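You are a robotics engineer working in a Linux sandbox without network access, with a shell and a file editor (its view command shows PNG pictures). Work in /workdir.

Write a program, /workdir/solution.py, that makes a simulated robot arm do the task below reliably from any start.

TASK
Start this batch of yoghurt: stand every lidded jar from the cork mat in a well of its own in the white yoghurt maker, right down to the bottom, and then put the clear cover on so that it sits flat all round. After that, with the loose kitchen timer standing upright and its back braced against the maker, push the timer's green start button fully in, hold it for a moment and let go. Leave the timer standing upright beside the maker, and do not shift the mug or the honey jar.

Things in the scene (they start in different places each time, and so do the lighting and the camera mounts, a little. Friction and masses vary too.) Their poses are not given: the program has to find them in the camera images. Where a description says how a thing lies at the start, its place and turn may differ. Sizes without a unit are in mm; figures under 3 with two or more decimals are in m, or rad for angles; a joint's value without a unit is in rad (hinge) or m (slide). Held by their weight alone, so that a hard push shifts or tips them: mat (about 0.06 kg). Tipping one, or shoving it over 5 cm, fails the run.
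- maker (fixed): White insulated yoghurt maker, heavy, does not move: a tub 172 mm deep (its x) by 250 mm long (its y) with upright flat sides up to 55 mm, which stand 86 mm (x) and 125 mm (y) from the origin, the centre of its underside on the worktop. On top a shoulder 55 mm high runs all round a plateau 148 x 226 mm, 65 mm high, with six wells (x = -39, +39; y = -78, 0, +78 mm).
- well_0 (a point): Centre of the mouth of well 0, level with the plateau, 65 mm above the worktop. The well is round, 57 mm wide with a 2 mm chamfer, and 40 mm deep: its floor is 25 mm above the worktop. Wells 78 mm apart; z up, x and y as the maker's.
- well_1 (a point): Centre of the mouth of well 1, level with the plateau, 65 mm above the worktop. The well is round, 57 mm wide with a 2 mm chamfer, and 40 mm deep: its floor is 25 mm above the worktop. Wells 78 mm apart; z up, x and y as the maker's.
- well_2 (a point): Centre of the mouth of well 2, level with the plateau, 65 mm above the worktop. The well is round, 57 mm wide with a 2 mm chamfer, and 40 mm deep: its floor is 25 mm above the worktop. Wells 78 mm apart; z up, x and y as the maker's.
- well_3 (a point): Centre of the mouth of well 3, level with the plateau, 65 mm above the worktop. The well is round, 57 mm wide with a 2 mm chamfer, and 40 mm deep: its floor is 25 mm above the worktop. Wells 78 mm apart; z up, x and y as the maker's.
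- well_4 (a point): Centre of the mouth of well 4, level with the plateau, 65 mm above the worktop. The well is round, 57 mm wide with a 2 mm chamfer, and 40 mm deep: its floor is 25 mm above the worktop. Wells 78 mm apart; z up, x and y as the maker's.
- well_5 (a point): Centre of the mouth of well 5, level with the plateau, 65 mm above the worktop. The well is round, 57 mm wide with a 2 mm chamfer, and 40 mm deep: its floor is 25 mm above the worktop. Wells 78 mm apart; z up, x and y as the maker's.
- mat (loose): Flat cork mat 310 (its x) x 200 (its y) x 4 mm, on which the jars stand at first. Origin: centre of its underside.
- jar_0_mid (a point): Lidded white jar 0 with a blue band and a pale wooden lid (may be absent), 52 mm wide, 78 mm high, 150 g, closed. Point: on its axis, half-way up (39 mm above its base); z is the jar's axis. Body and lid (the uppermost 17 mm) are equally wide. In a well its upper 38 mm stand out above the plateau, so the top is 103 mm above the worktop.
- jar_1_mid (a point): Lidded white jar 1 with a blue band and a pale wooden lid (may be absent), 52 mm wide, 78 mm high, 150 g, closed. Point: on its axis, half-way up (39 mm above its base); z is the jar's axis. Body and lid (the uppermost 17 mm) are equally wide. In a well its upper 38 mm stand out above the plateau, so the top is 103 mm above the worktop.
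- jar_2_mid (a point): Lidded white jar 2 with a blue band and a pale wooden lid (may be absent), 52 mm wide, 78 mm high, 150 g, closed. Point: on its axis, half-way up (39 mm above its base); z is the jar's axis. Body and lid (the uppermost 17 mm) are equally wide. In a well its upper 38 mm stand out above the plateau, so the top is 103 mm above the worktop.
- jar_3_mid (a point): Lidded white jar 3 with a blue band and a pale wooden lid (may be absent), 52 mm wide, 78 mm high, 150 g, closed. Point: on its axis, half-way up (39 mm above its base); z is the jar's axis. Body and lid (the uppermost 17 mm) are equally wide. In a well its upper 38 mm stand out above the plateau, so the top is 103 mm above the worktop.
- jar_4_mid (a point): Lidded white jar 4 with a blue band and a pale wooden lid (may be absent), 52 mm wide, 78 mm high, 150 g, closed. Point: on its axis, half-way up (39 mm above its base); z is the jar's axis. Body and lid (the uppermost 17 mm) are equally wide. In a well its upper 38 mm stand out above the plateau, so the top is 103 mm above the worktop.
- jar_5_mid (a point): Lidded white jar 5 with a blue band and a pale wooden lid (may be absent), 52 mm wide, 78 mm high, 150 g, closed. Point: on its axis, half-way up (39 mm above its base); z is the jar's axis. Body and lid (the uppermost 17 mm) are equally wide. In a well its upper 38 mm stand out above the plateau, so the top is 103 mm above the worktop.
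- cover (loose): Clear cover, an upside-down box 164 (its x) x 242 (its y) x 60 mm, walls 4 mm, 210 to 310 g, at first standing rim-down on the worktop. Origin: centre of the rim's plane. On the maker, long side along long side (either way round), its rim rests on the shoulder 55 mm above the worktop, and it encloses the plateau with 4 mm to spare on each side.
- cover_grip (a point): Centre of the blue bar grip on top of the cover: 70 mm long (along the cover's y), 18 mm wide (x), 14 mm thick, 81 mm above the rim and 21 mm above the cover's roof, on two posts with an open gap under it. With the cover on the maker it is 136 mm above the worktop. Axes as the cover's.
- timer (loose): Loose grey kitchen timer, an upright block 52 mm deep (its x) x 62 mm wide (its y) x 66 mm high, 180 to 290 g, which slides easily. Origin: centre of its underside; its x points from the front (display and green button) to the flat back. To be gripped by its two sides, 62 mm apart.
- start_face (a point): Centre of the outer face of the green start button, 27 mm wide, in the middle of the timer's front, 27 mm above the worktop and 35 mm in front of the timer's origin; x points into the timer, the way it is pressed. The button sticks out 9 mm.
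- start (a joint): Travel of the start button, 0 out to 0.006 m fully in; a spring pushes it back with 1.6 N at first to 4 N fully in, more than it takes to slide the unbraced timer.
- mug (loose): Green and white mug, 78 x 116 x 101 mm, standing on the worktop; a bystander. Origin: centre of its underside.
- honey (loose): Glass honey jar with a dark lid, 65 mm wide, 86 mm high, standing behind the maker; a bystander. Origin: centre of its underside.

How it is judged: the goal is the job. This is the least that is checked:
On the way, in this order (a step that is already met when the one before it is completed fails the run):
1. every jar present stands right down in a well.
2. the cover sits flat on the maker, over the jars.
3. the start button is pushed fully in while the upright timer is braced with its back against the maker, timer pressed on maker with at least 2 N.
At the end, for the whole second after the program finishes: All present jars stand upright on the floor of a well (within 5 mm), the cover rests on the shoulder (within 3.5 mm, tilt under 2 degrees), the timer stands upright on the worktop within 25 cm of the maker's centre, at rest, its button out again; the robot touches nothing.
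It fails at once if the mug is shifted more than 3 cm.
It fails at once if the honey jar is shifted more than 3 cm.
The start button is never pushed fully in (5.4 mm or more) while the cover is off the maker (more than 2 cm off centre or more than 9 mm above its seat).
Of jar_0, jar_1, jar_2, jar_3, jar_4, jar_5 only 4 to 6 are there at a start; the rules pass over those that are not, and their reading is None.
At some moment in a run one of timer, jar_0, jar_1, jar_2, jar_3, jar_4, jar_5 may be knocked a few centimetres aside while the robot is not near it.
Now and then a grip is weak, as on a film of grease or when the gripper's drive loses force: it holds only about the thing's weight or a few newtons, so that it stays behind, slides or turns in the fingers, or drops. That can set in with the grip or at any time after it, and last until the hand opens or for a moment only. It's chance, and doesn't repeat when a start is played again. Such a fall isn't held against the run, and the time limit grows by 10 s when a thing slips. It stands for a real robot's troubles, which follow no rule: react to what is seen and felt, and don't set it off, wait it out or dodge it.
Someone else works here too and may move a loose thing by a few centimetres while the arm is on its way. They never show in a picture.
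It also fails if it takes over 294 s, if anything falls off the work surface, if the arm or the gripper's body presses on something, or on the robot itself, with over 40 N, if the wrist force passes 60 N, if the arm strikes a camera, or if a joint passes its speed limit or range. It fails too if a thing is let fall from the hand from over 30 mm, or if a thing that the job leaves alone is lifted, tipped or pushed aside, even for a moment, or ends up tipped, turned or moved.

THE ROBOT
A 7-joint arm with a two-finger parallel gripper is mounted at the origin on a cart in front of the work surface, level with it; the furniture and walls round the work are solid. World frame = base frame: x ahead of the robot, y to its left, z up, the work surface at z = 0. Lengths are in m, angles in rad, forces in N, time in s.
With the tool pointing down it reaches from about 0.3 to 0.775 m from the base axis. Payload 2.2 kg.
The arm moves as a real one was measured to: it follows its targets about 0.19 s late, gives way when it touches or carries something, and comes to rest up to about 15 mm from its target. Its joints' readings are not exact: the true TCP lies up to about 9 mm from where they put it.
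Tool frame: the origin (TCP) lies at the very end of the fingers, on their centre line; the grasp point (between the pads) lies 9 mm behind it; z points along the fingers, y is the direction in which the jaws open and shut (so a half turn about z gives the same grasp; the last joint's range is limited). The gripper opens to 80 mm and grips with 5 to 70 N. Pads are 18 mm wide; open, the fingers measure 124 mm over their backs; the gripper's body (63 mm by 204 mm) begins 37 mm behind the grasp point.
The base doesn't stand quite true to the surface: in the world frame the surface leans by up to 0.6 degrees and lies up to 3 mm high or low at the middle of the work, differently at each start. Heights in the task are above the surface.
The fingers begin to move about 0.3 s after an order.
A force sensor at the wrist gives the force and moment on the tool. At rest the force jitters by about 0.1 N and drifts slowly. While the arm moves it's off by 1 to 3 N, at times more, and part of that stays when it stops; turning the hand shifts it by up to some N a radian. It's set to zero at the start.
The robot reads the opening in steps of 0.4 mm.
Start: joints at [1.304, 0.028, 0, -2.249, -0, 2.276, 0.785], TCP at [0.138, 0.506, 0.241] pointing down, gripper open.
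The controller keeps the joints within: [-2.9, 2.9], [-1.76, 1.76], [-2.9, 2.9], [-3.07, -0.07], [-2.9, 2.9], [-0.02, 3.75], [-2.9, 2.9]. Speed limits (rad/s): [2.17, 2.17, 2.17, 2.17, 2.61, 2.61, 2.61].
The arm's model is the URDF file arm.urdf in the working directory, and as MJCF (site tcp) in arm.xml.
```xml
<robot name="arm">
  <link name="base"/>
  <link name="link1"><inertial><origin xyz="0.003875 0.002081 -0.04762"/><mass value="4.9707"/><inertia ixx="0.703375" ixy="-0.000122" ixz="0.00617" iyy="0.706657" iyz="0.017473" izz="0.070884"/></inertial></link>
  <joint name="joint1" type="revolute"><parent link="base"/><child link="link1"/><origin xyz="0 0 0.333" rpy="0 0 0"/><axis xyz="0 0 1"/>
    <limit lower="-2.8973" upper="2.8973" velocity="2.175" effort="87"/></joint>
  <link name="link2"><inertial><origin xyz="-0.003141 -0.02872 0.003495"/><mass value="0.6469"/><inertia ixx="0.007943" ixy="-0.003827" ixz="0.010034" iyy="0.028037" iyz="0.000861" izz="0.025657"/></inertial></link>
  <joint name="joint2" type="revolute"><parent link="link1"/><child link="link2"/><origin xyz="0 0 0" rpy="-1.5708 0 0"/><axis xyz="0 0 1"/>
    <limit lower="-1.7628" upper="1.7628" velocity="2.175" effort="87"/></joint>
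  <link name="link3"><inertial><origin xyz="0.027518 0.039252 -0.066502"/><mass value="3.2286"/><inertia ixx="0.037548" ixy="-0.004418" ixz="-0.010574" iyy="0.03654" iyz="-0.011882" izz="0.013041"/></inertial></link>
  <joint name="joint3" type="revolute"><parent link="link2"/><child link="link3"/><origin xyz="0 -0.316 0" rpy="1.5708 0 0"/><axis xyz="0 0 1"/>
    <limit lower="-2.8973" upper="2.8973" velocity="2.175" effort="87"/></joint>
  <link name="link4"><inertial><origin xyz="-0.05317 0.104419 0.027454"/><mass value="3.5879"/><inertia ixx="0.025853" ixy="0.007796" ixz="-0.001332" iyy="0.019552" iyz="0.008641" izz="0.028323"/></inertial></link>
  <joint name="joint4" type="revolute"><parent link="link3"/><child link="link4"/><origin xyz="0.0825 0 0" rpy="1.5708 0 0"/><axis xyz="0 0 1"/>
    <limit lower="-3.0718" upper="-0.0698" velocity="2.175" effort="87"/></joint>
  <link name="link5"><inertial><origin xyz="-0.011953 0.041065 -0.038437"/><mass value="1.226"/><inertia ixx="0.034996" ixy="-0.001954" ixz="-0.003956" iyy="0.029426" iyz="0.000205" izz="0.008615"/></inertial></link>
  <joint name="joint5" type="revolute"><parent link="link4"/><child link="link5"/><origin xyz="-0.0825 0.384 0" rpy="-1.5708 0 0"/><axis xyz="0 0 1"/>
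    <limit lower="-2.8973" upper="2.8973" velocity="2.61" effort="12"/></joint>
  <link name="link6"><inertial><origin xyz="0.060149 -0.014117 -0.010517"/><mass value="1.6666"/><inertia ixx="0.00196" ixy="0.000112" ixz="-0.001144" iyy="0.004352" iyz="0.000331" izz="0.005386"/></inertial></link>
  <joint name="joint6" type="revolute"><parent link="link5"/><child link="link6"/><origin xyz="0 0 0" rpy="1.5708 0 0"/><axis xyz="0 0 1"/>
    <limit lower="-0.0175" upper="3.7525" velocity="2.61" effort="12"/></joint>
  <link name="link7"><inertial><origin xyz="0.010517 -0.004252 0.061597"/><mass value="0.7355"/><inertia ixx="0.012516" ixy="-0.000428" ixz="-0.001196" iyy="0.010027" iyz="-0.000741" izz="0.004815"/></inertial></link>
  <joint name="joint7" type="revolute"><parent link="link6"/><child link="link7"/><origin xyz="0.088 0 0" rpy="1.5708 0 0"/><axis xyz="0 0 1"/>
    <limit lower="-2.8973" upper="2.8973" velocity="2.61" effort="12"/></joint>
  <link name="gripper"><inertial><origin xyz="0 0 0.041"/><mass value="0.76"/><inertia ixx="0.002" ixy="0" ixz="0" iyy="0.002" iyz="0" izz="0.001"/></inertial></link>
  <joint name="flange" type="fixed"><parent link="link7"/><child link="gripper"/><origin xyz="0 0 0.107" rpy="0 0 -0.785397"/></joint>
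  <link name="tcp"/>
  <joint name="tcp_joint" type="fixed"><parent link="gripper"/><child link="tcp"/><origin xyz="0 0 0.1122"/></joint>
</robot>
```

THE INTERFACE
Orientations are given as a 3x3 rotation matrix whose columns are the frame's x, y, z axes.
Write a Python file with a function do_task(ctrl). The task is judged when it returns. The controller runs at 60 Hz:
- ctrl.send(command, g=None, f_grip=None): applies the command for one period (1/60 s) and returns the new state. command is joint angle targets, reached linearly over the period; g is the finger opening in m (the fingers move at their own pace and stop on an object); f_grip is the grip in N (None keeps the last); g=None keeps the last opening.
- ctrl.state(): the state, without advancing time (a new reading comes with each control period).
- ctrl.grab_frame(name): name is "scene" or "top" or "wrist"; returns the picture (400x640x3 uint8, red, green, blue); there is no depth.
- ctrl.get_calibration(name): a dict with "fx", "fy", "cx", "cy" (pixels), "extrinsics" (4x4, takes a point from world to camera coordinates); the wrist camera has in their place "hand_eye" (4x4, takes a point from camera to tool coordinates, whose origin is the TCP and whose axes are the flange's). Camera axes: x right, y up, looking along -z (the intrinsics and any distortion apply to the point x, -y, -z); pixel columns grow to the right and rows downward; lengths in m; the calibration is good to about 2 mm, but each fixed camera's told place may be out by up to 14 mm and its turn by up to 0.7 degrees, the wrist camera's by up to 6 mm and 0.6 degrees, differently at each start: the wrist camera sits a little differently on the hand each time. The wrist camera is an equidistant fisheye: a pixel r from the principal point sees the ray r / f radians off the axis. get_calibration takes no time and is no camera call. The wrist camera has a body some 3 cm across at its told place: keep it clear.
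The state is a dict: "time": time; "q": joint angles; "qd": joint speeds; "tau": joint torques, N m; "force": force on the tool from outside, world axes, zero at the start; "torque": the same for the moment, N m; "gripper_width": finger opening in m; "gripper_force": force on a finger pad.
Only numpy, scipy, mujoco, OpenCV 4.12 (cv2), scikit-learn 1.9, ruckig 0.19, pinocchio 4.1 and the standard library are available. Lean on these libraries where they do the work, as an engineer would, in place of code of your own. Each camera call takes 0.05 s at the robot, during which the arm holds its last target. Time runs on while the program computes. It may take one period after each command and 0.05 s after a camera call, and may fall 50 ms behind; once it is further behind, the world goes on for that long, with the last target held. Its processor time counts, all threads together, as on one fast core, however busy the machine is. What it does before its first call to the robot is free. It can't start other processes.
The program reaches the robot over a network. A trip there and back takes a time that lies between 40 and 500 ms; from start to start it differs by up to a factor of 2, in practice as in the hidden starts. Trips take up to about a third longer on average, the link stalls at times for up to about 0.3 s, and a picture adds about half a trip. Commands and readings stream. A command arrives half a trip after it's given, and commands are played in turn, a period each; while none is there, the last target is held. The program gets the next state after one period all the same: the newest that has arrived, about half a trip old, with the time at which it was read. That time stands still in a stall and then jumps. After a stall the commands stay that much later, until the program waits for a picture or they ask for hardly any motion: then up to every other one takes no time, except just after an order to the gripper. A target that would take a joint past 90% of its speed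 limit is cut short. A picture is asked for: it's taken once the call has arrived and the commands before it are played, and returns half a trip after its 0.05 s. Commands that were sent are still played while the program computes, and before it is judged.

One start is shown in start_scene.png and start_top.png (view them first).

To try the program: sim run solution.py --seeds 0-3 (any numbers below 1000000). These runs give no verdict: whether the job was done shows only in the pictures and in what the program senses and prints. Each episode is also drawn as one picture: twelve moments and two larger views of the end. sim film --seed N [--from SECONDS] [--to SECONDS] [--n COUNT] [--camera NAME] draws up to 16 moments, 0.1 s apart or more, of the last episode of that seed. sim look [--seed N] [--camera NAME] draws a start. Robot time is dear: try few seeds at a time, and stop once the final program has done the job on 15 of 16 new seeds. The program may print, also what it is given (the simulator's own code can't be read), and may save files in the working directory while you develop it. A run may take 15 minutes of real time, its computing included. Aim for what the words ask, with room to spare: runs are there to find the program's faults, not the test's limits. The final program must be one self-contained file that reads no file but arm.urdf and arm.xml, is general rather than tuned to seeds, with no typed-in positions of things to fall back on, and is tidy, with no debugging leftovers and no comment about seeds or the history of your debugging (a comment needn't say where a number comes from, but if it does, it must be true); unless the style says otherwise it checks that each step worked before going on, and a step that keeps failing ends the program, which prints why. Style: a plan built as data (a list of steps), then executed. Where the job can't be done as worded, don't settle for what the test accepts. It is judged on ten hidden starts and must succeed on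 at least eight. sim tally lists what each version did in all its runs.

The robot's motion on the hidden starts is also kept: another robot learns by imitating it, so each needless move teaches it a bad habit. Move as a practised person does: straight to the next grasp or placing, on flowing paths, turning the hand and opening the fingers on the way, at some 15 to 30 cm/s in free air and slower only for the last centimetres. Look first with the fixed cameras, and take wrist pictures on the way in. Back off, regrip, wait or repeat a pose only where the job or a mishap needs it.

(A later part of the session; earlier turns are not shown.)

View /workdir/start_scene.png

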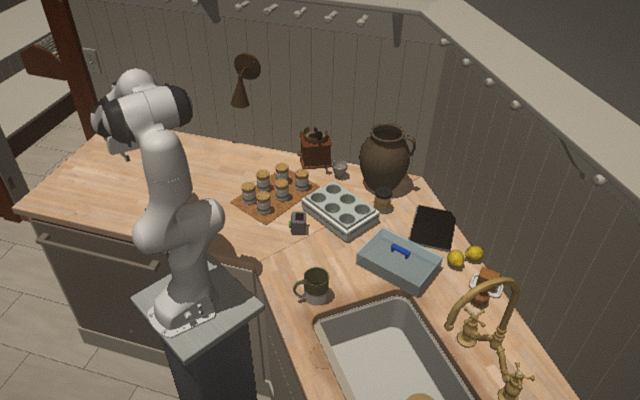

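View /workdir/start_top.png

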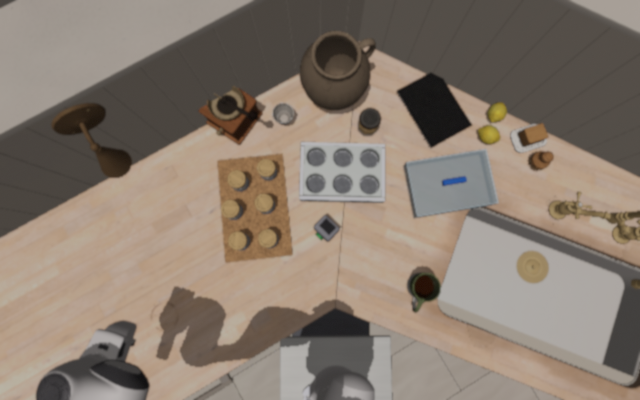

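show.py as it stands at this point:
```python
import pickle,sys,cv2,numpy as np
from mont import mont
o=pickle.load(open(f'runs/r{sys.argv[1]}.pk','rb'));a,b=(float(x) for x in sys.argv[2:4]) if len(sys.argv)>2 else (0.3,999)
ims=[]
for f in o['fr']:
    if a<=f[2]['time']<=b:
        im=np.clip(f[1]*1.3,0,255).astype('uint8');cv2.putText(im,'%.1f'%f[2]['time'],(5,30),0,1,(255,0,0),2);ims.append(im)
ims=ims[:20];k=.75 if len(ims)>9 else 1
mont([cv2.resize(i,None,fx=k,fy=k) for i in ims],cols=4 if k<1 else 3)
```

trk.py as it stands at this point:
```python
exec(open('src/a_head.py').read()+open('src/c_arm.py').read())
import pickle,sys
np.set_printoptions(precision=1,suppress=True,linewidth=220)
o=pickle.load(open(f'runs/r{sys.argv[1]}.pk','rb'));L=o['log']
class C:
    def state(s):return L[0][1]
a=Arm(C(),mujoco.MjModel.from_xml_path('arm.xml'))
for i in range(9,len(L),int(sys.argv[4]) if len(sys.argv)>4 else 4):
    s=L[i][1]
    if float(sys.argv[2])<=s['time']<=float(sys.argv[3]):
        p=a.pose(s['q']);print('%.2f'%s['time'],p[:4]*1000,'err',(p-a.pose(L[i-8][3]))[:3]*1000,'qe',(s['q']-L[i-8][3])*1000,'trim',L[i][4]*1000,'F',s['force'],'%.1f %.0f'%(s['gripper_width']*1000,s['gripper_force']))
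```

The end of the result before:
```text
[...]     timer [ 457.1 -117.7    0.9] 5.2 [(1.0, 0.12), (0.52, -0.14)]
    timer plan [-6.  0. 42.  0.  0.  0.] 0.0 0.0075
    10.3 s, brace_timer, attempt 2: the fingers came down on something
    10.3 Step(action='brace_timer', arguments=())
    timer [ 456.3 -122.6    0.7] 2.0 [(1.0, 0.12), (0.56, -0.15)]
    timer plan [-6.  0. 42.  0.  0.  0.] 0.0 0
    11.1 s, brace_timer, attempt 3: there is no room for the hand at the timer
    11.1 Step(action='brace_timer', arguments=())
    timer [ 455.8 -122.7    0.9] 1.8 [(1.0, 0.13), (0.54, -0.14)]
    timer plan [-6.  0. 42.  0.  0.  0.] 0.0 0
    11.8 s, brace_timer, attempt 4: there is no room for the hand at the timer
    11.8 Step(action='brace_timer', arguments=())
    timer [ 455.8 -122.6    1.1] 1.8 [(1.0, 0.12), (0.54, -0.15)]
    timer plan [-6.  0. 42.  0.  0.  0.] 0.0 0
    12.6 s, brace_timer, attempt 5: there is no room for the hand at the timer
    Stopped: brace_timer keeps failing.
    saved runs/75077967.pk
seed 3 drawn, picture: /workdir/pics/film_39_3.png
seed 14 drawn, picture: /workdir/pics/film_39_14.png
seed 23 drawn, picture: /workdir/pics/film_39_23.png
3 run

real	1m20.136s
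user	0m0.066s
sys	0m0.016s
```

```bash
cd /workdir; python show.py 23 1 12; cp m.png m2.png; python show.py 14 0 13; python trk.py 23 5.5 7.2 5
```

View /workdir/m.png

View /workdir/m2.png

View /workdir/pics/film_39_3.png

```text
5.70 [ 454.5 -117.4  111.8  107.7] err [-0.5  0.9 -0.3] qe [-0.7 -0.8  2.2 -2.2  0.8  1.1 -1. ] trim [-2.5 -5.   4.2 -3.4  3.7 -2.1 -5.4] F [-0.4 -1.  -0. ] 80.2 0
5.78 [ 454.4 -117.4  111.8  107.8] err [-0.5  1.  -0.3] qe [-0.7 -0.8  2.2 -2.2  0.8  1.1 -1. ] trim [-2.4 -4.9  3.9 -3.1  3.5 -2.3 -5.2] F [-0.5 -1.1 -0.1] 80.2 0
5.86 [ 454.4 -117.4  111.7  107.9] err [-0.6  0.9  0.4] qe [-0.7 -2.7  2.1 -2.3  0.8 -0.8 -0.9] trim [-2.3 -4.7  3.5 -2.7  3.4 -2.5 -5. ] F [-0.5 -1.2  0.4] 80.2 0
5.95 [ 454.4 -117.4  109.5  108.2] err [-0.9  0.4  2.4] qe [-1.  -8.3  1.3 -3.   0.4 -5.6 -0.1] trim [-2.2 -4.5  3.2 -2.4  3.3 -2.6 -4.9] F [-1.5 -1.1  1.4] 80.2 0
6.03 [ 454.3 -117.4  103.2  109.2] err [-1.4 -0.4  3.6] qe [ -1.6 -12.4   0.1  -4.4  -0.6  -8.4   1.3] trim [-2.1 -4.4  3.  -2.   3.3 -2.7 -4.9] F [-1.  -1.   1.2] 80.2 0
6.12 [ 454.6 -117.3   94.8  110.7] err [-1.6 -1.   3.6] qe [ -2.  -12.3  -0.8  -4.3  -1.7  -8.8   2.4] trim [-1.9 -4.3  3.  -1.7  3.4 -2.9 -5. ] F [-0.4 -1.2  0.9] 80.2 0
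6.20 [ 455.2 -117.    86.7  112.8] err [-1.1 -0.9  3.8] qe [ -1.1 -12.1  -1.3  -3.1  -1.9 -10.2   2. ] trim [-1.8 -4.2  3.1 -1.4  3.6 -3.1 -5.2] F [ 0.1 -1.3  0.6] 80.2 0
6.28 [ 456.  -116.6   78.8  114.2] err [-0.5 -0.6  4.2] qe [  0.1 -12.5  -1.5  -2.   -2.3 -11.4   2. ] trim [-1.7 -4.2  3.2 -1.2  3.8 -3.1 -5.4] F [-1.  -0.7  0.8] 80.2 0
6.37 [ 456.5 -116.3   70.7  115.3] err [-0.1 -0.3  4.6] qe [  1.  -13.1  -1.5  -1.5  -2.7 -12.2   2.3] trim [-1.7 -4.3  3.4 -1.2  4.  -3.  -5.6] F [ 0.7 -1.6  0.1] 80.2 0
6.45 [ 459.3 -116.4   67.5  116. ] err [ 2.6 -0.4  9.7] qe [  1.9 -24.3  -1.4  -2.2  -3.1 -12.5   3.2] trim [-1.8 -4.3  3.5 -1.3  4.2 -3.  -5.7] F [-2.  -0.3  8.5] 79.8 4
6.53 [ 461.2 -116.7   67.4  116.5] err [ 4.4 -0.7 16. ] qe [  2.3 -40.2  -1.5  -4.3  -3.5 -19.    3.4] trim [-1.8 -4.3  3.5 -1.3  4.2 -3.  -5.7] F [-3.8  0.1 13.3] 79.8 7
6.62 [ 462.  -116.9   67.4  116.6] err [ 5.2 -0.9 17.5] qe [  2.3 -43.7  -1.5  -5.2  -3.6 -17.9   3.5] trim [-2.  -3.6  3.6 -1.4  4.4 -3.8 -6. ] F [-1.1 -3.7  6.9] 79.0 3
6.69 [ 463.1 -117.4   67.3  116.4] err [ 6.3 -1.4 17.3] qe [  1.9 -41.6  -1.5  -4.4  -3.6 -11.6   3.4] trim [-2.  -3.6  3.6 -1.4  4.4 -3.8 -6. ] F [-1.1 -4.  10.7] 73.1 5
6.78 [ 464.3 -117.8   67.3  116.7] err [ 7.5 -1.9 16.7] qe [  1.4 -37.8  -1.4  -1.4  -3.5  -8.6   2.7] trim [-2.  -3.6  3.6 -1.4  4.4 -3.8 -6. ] F [ 0.2  0.6 12.4] 64.4 9
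6.87 [ 464.4 -117.5   67.5  117. ] err [ 7.4 -1.5 14. ] qe [  1.  -29.8  -0.3   0.8  -2.8  -4.9   2.4] trim [-2.  -3.6  3.6 -1.4  4.4 -3.8 -6. ] F [-0.2  0.4  5.2] 62.8 3
6.95 [ 462.3 -116.3   67.8  118.2] err [ 5.  -0.2  8.3] qe [  1.  -16.9   1.    1.6  -2.3  -2.4   2.1] trim [-2.  -3.6  3.6 -1.4  4.4 -3.8 -6. ] F [ 0.2 -1.2 -0.3] 69.1 0
7.03 [ 459.4 -115.5   69.3  118.4] err [1.7 0.9 1.7] qe [ 0.2 -3.2  2.1 -0.3 -1.6  3.2  1.6] trim [-2.  -3.6  3.6 -1.4  4.4 -3.8 -6. ] F [-0.5 -1.1 -1.1] 77.0 0
7.06 [ 458.9 -115.3   70.3  118.4] err [ 0.8  1.2 -6.1] qe [-0.6 18.   3.   2.6 -0.8 17.2  1.1] trim [-2.  -3.6  3.6 -1.4  4.4 -3.8 -6. ] F [-0.3 -0.9 -0.8] 78.2 0
7.06 [ 458.9 -115.3   70.3  118.4] err [  0.7   1.3 -15.5] qe [-1.  44.8  3.6  6.5 -0.  38.3  0.6] trim [-2.  -3.6  3.6 -1.4  4.4 -3.8 -6. ] F [-0.3 -0.9 -0.8] 78.2 0
```

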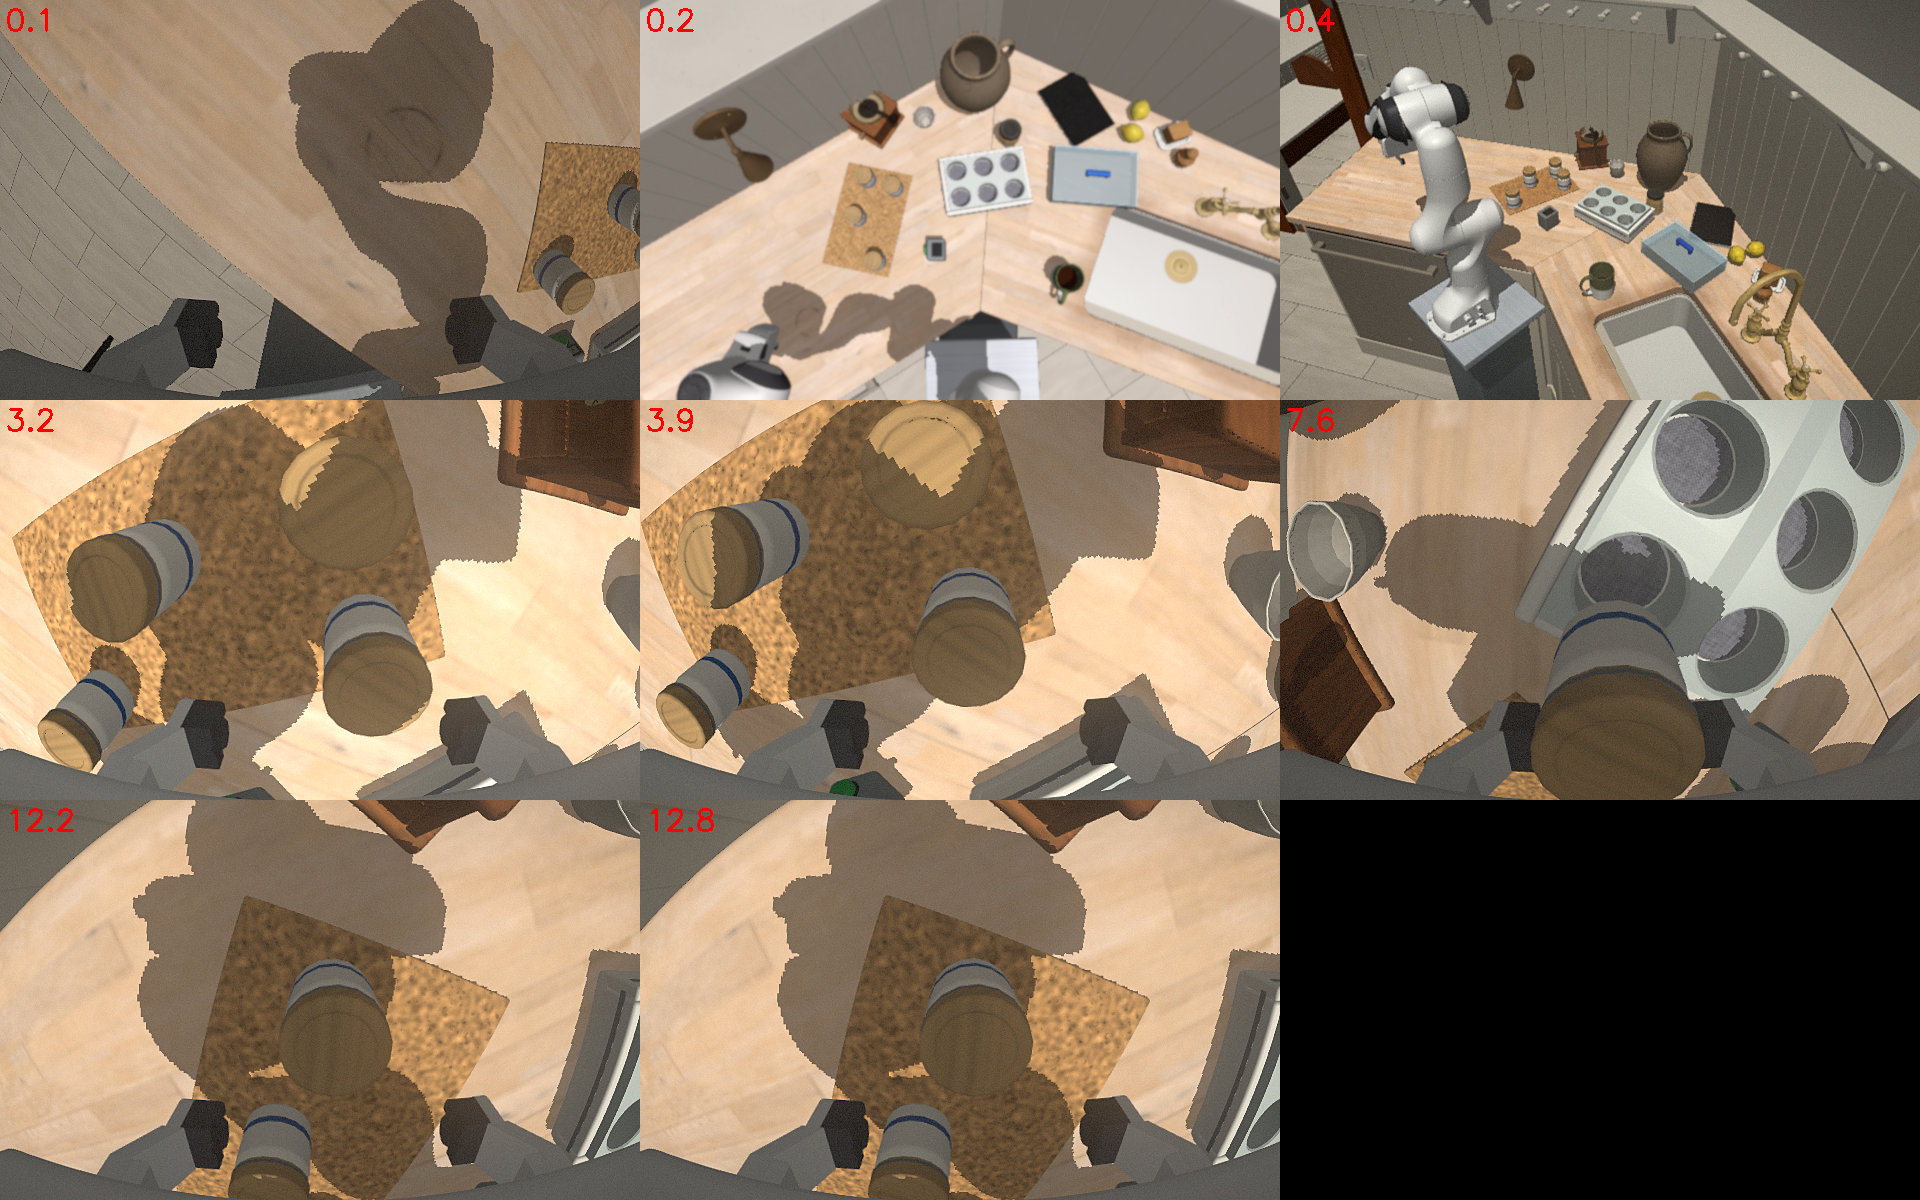

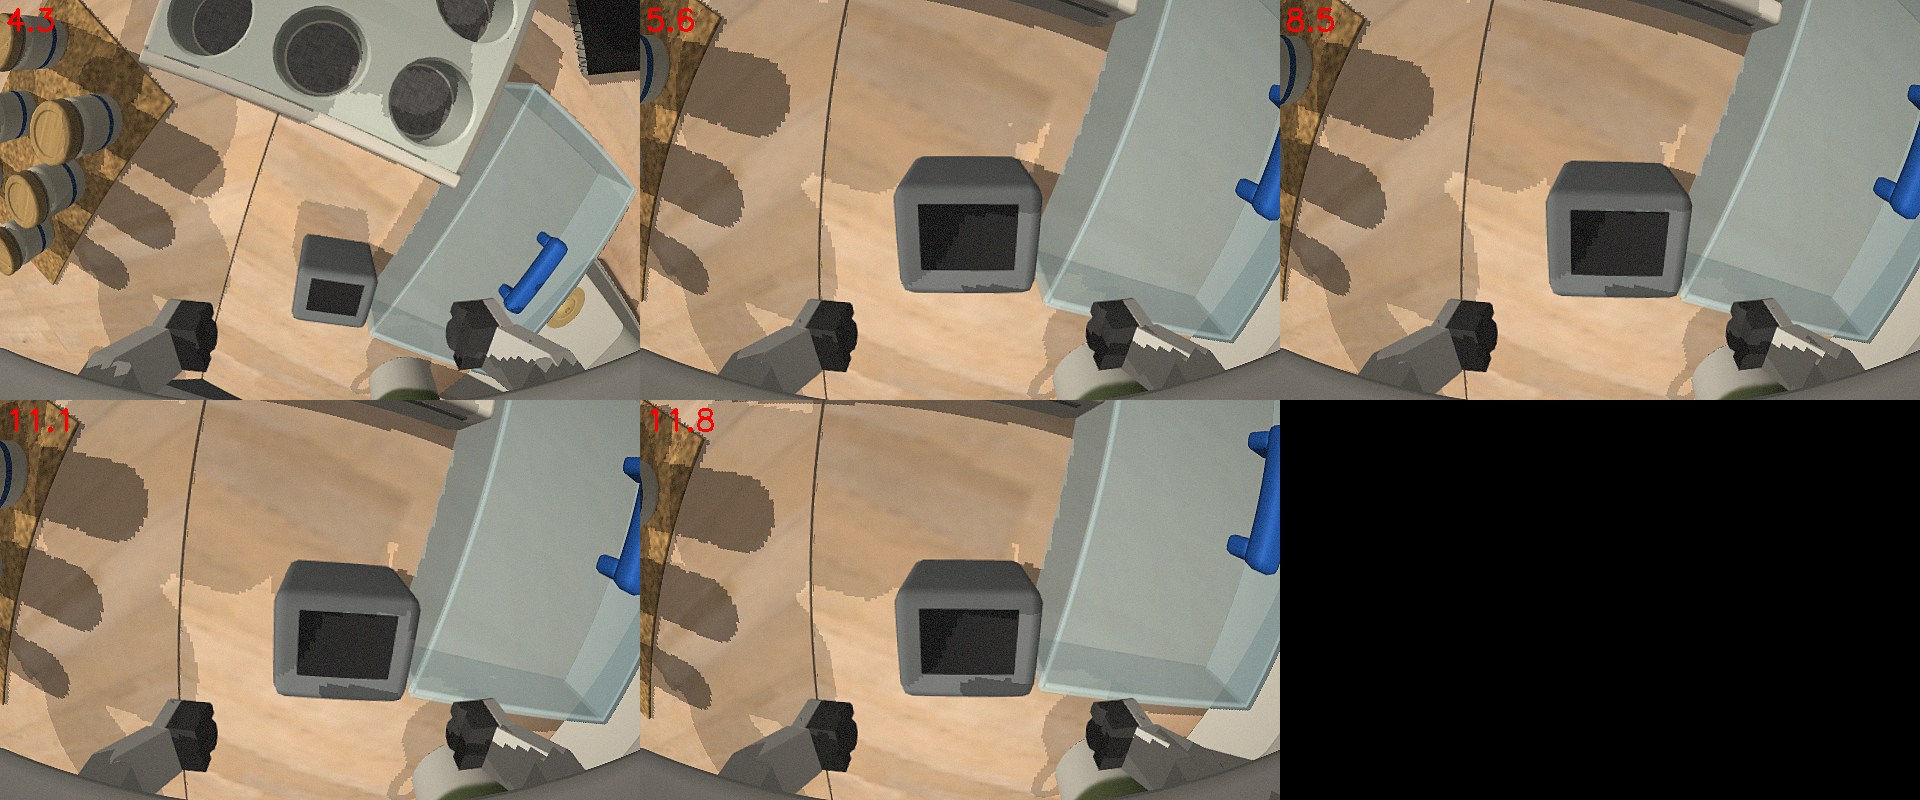

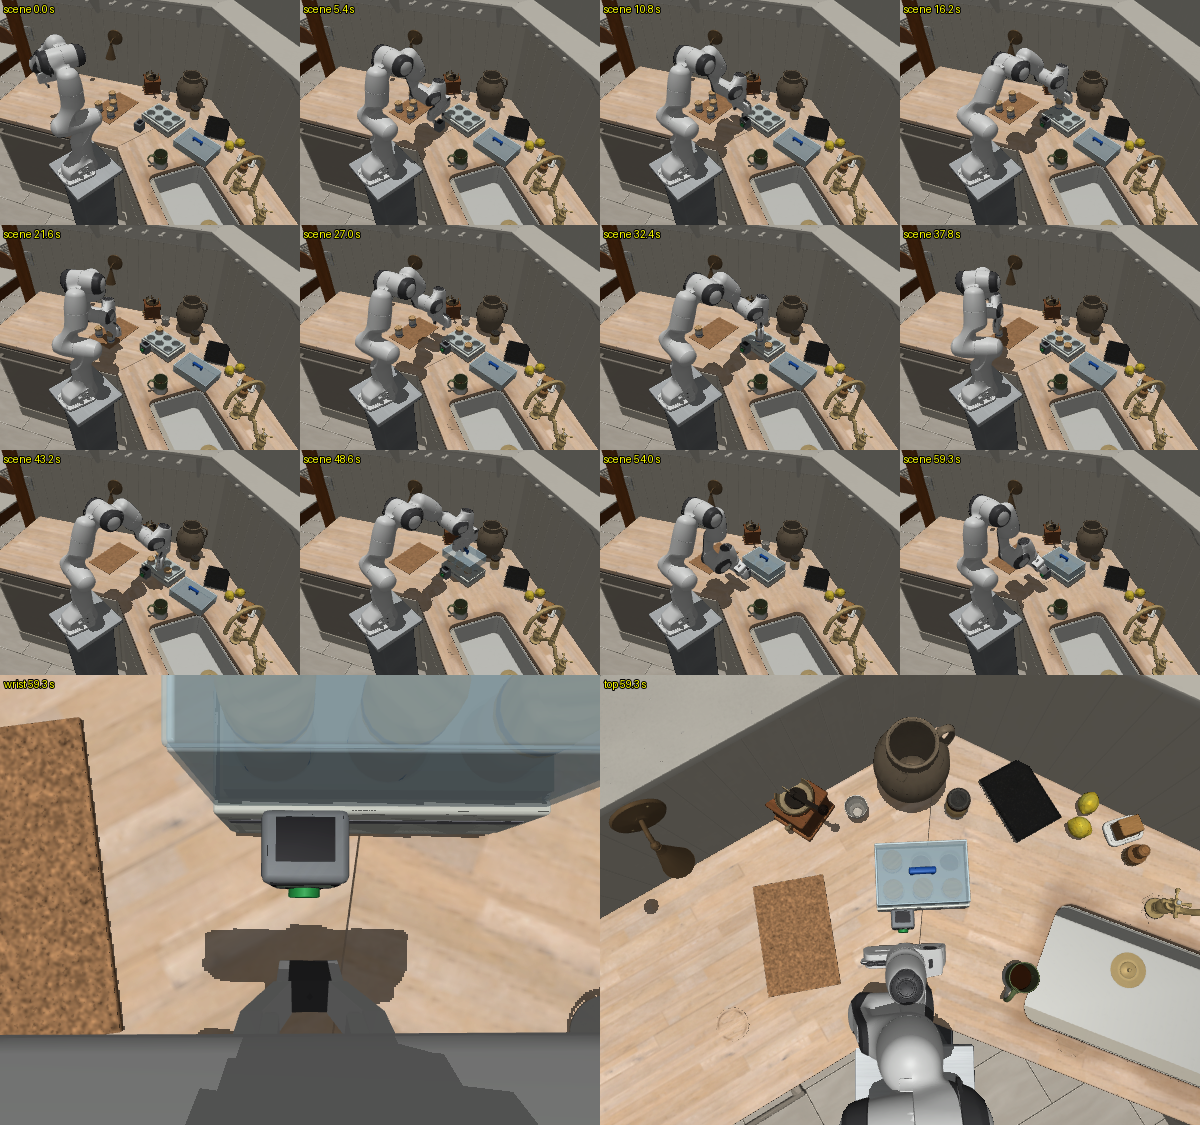

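```bash
cd /workdir; python - <<'E'
exec(open('ov.py').read())
v=load(14,12.2);print(v.tool[:3,3]);c=np.r_[v.tool[:2,3],.004]
p=Patch(c,.11,c[2],.003);lid,body,band,_=jar_tones(v,p.points)
g=lambda x:cv2.cvtColor(cv2.resize(np.clip(x[::-1,::-1]*600+50,0,255).astype('uint8'),(480,480),interpolation=0),cv2.COLOR_GRAY2RGB)
mont([g(np.median(lid,0)-body.max(0)),g(2*np.median(body-band,0)),g(v.read(v.clear,p.points+LID_EDGE*UP)*.3),g(v.read(v.warm,p.points+.078*UP)*.5)],cols=4)
print(measure_jars(v,c,.11))
E
```

View /workdir/m.png

```text
[0.6 0.3 0.1]
jar [652.3 289.   10.4] 17 0.13 20
jar [618.3 328.5   3.2] 122 0.92 16
[array([[ 1. ,  0. , -0. ,  0.6],
       [ 0. ,  1. ,  0. ,  0.3],
       [ 0. , -0. ,  1. ,  0. ],
       [ 0. ,  0. ,  0. ,  1. ]])]
```

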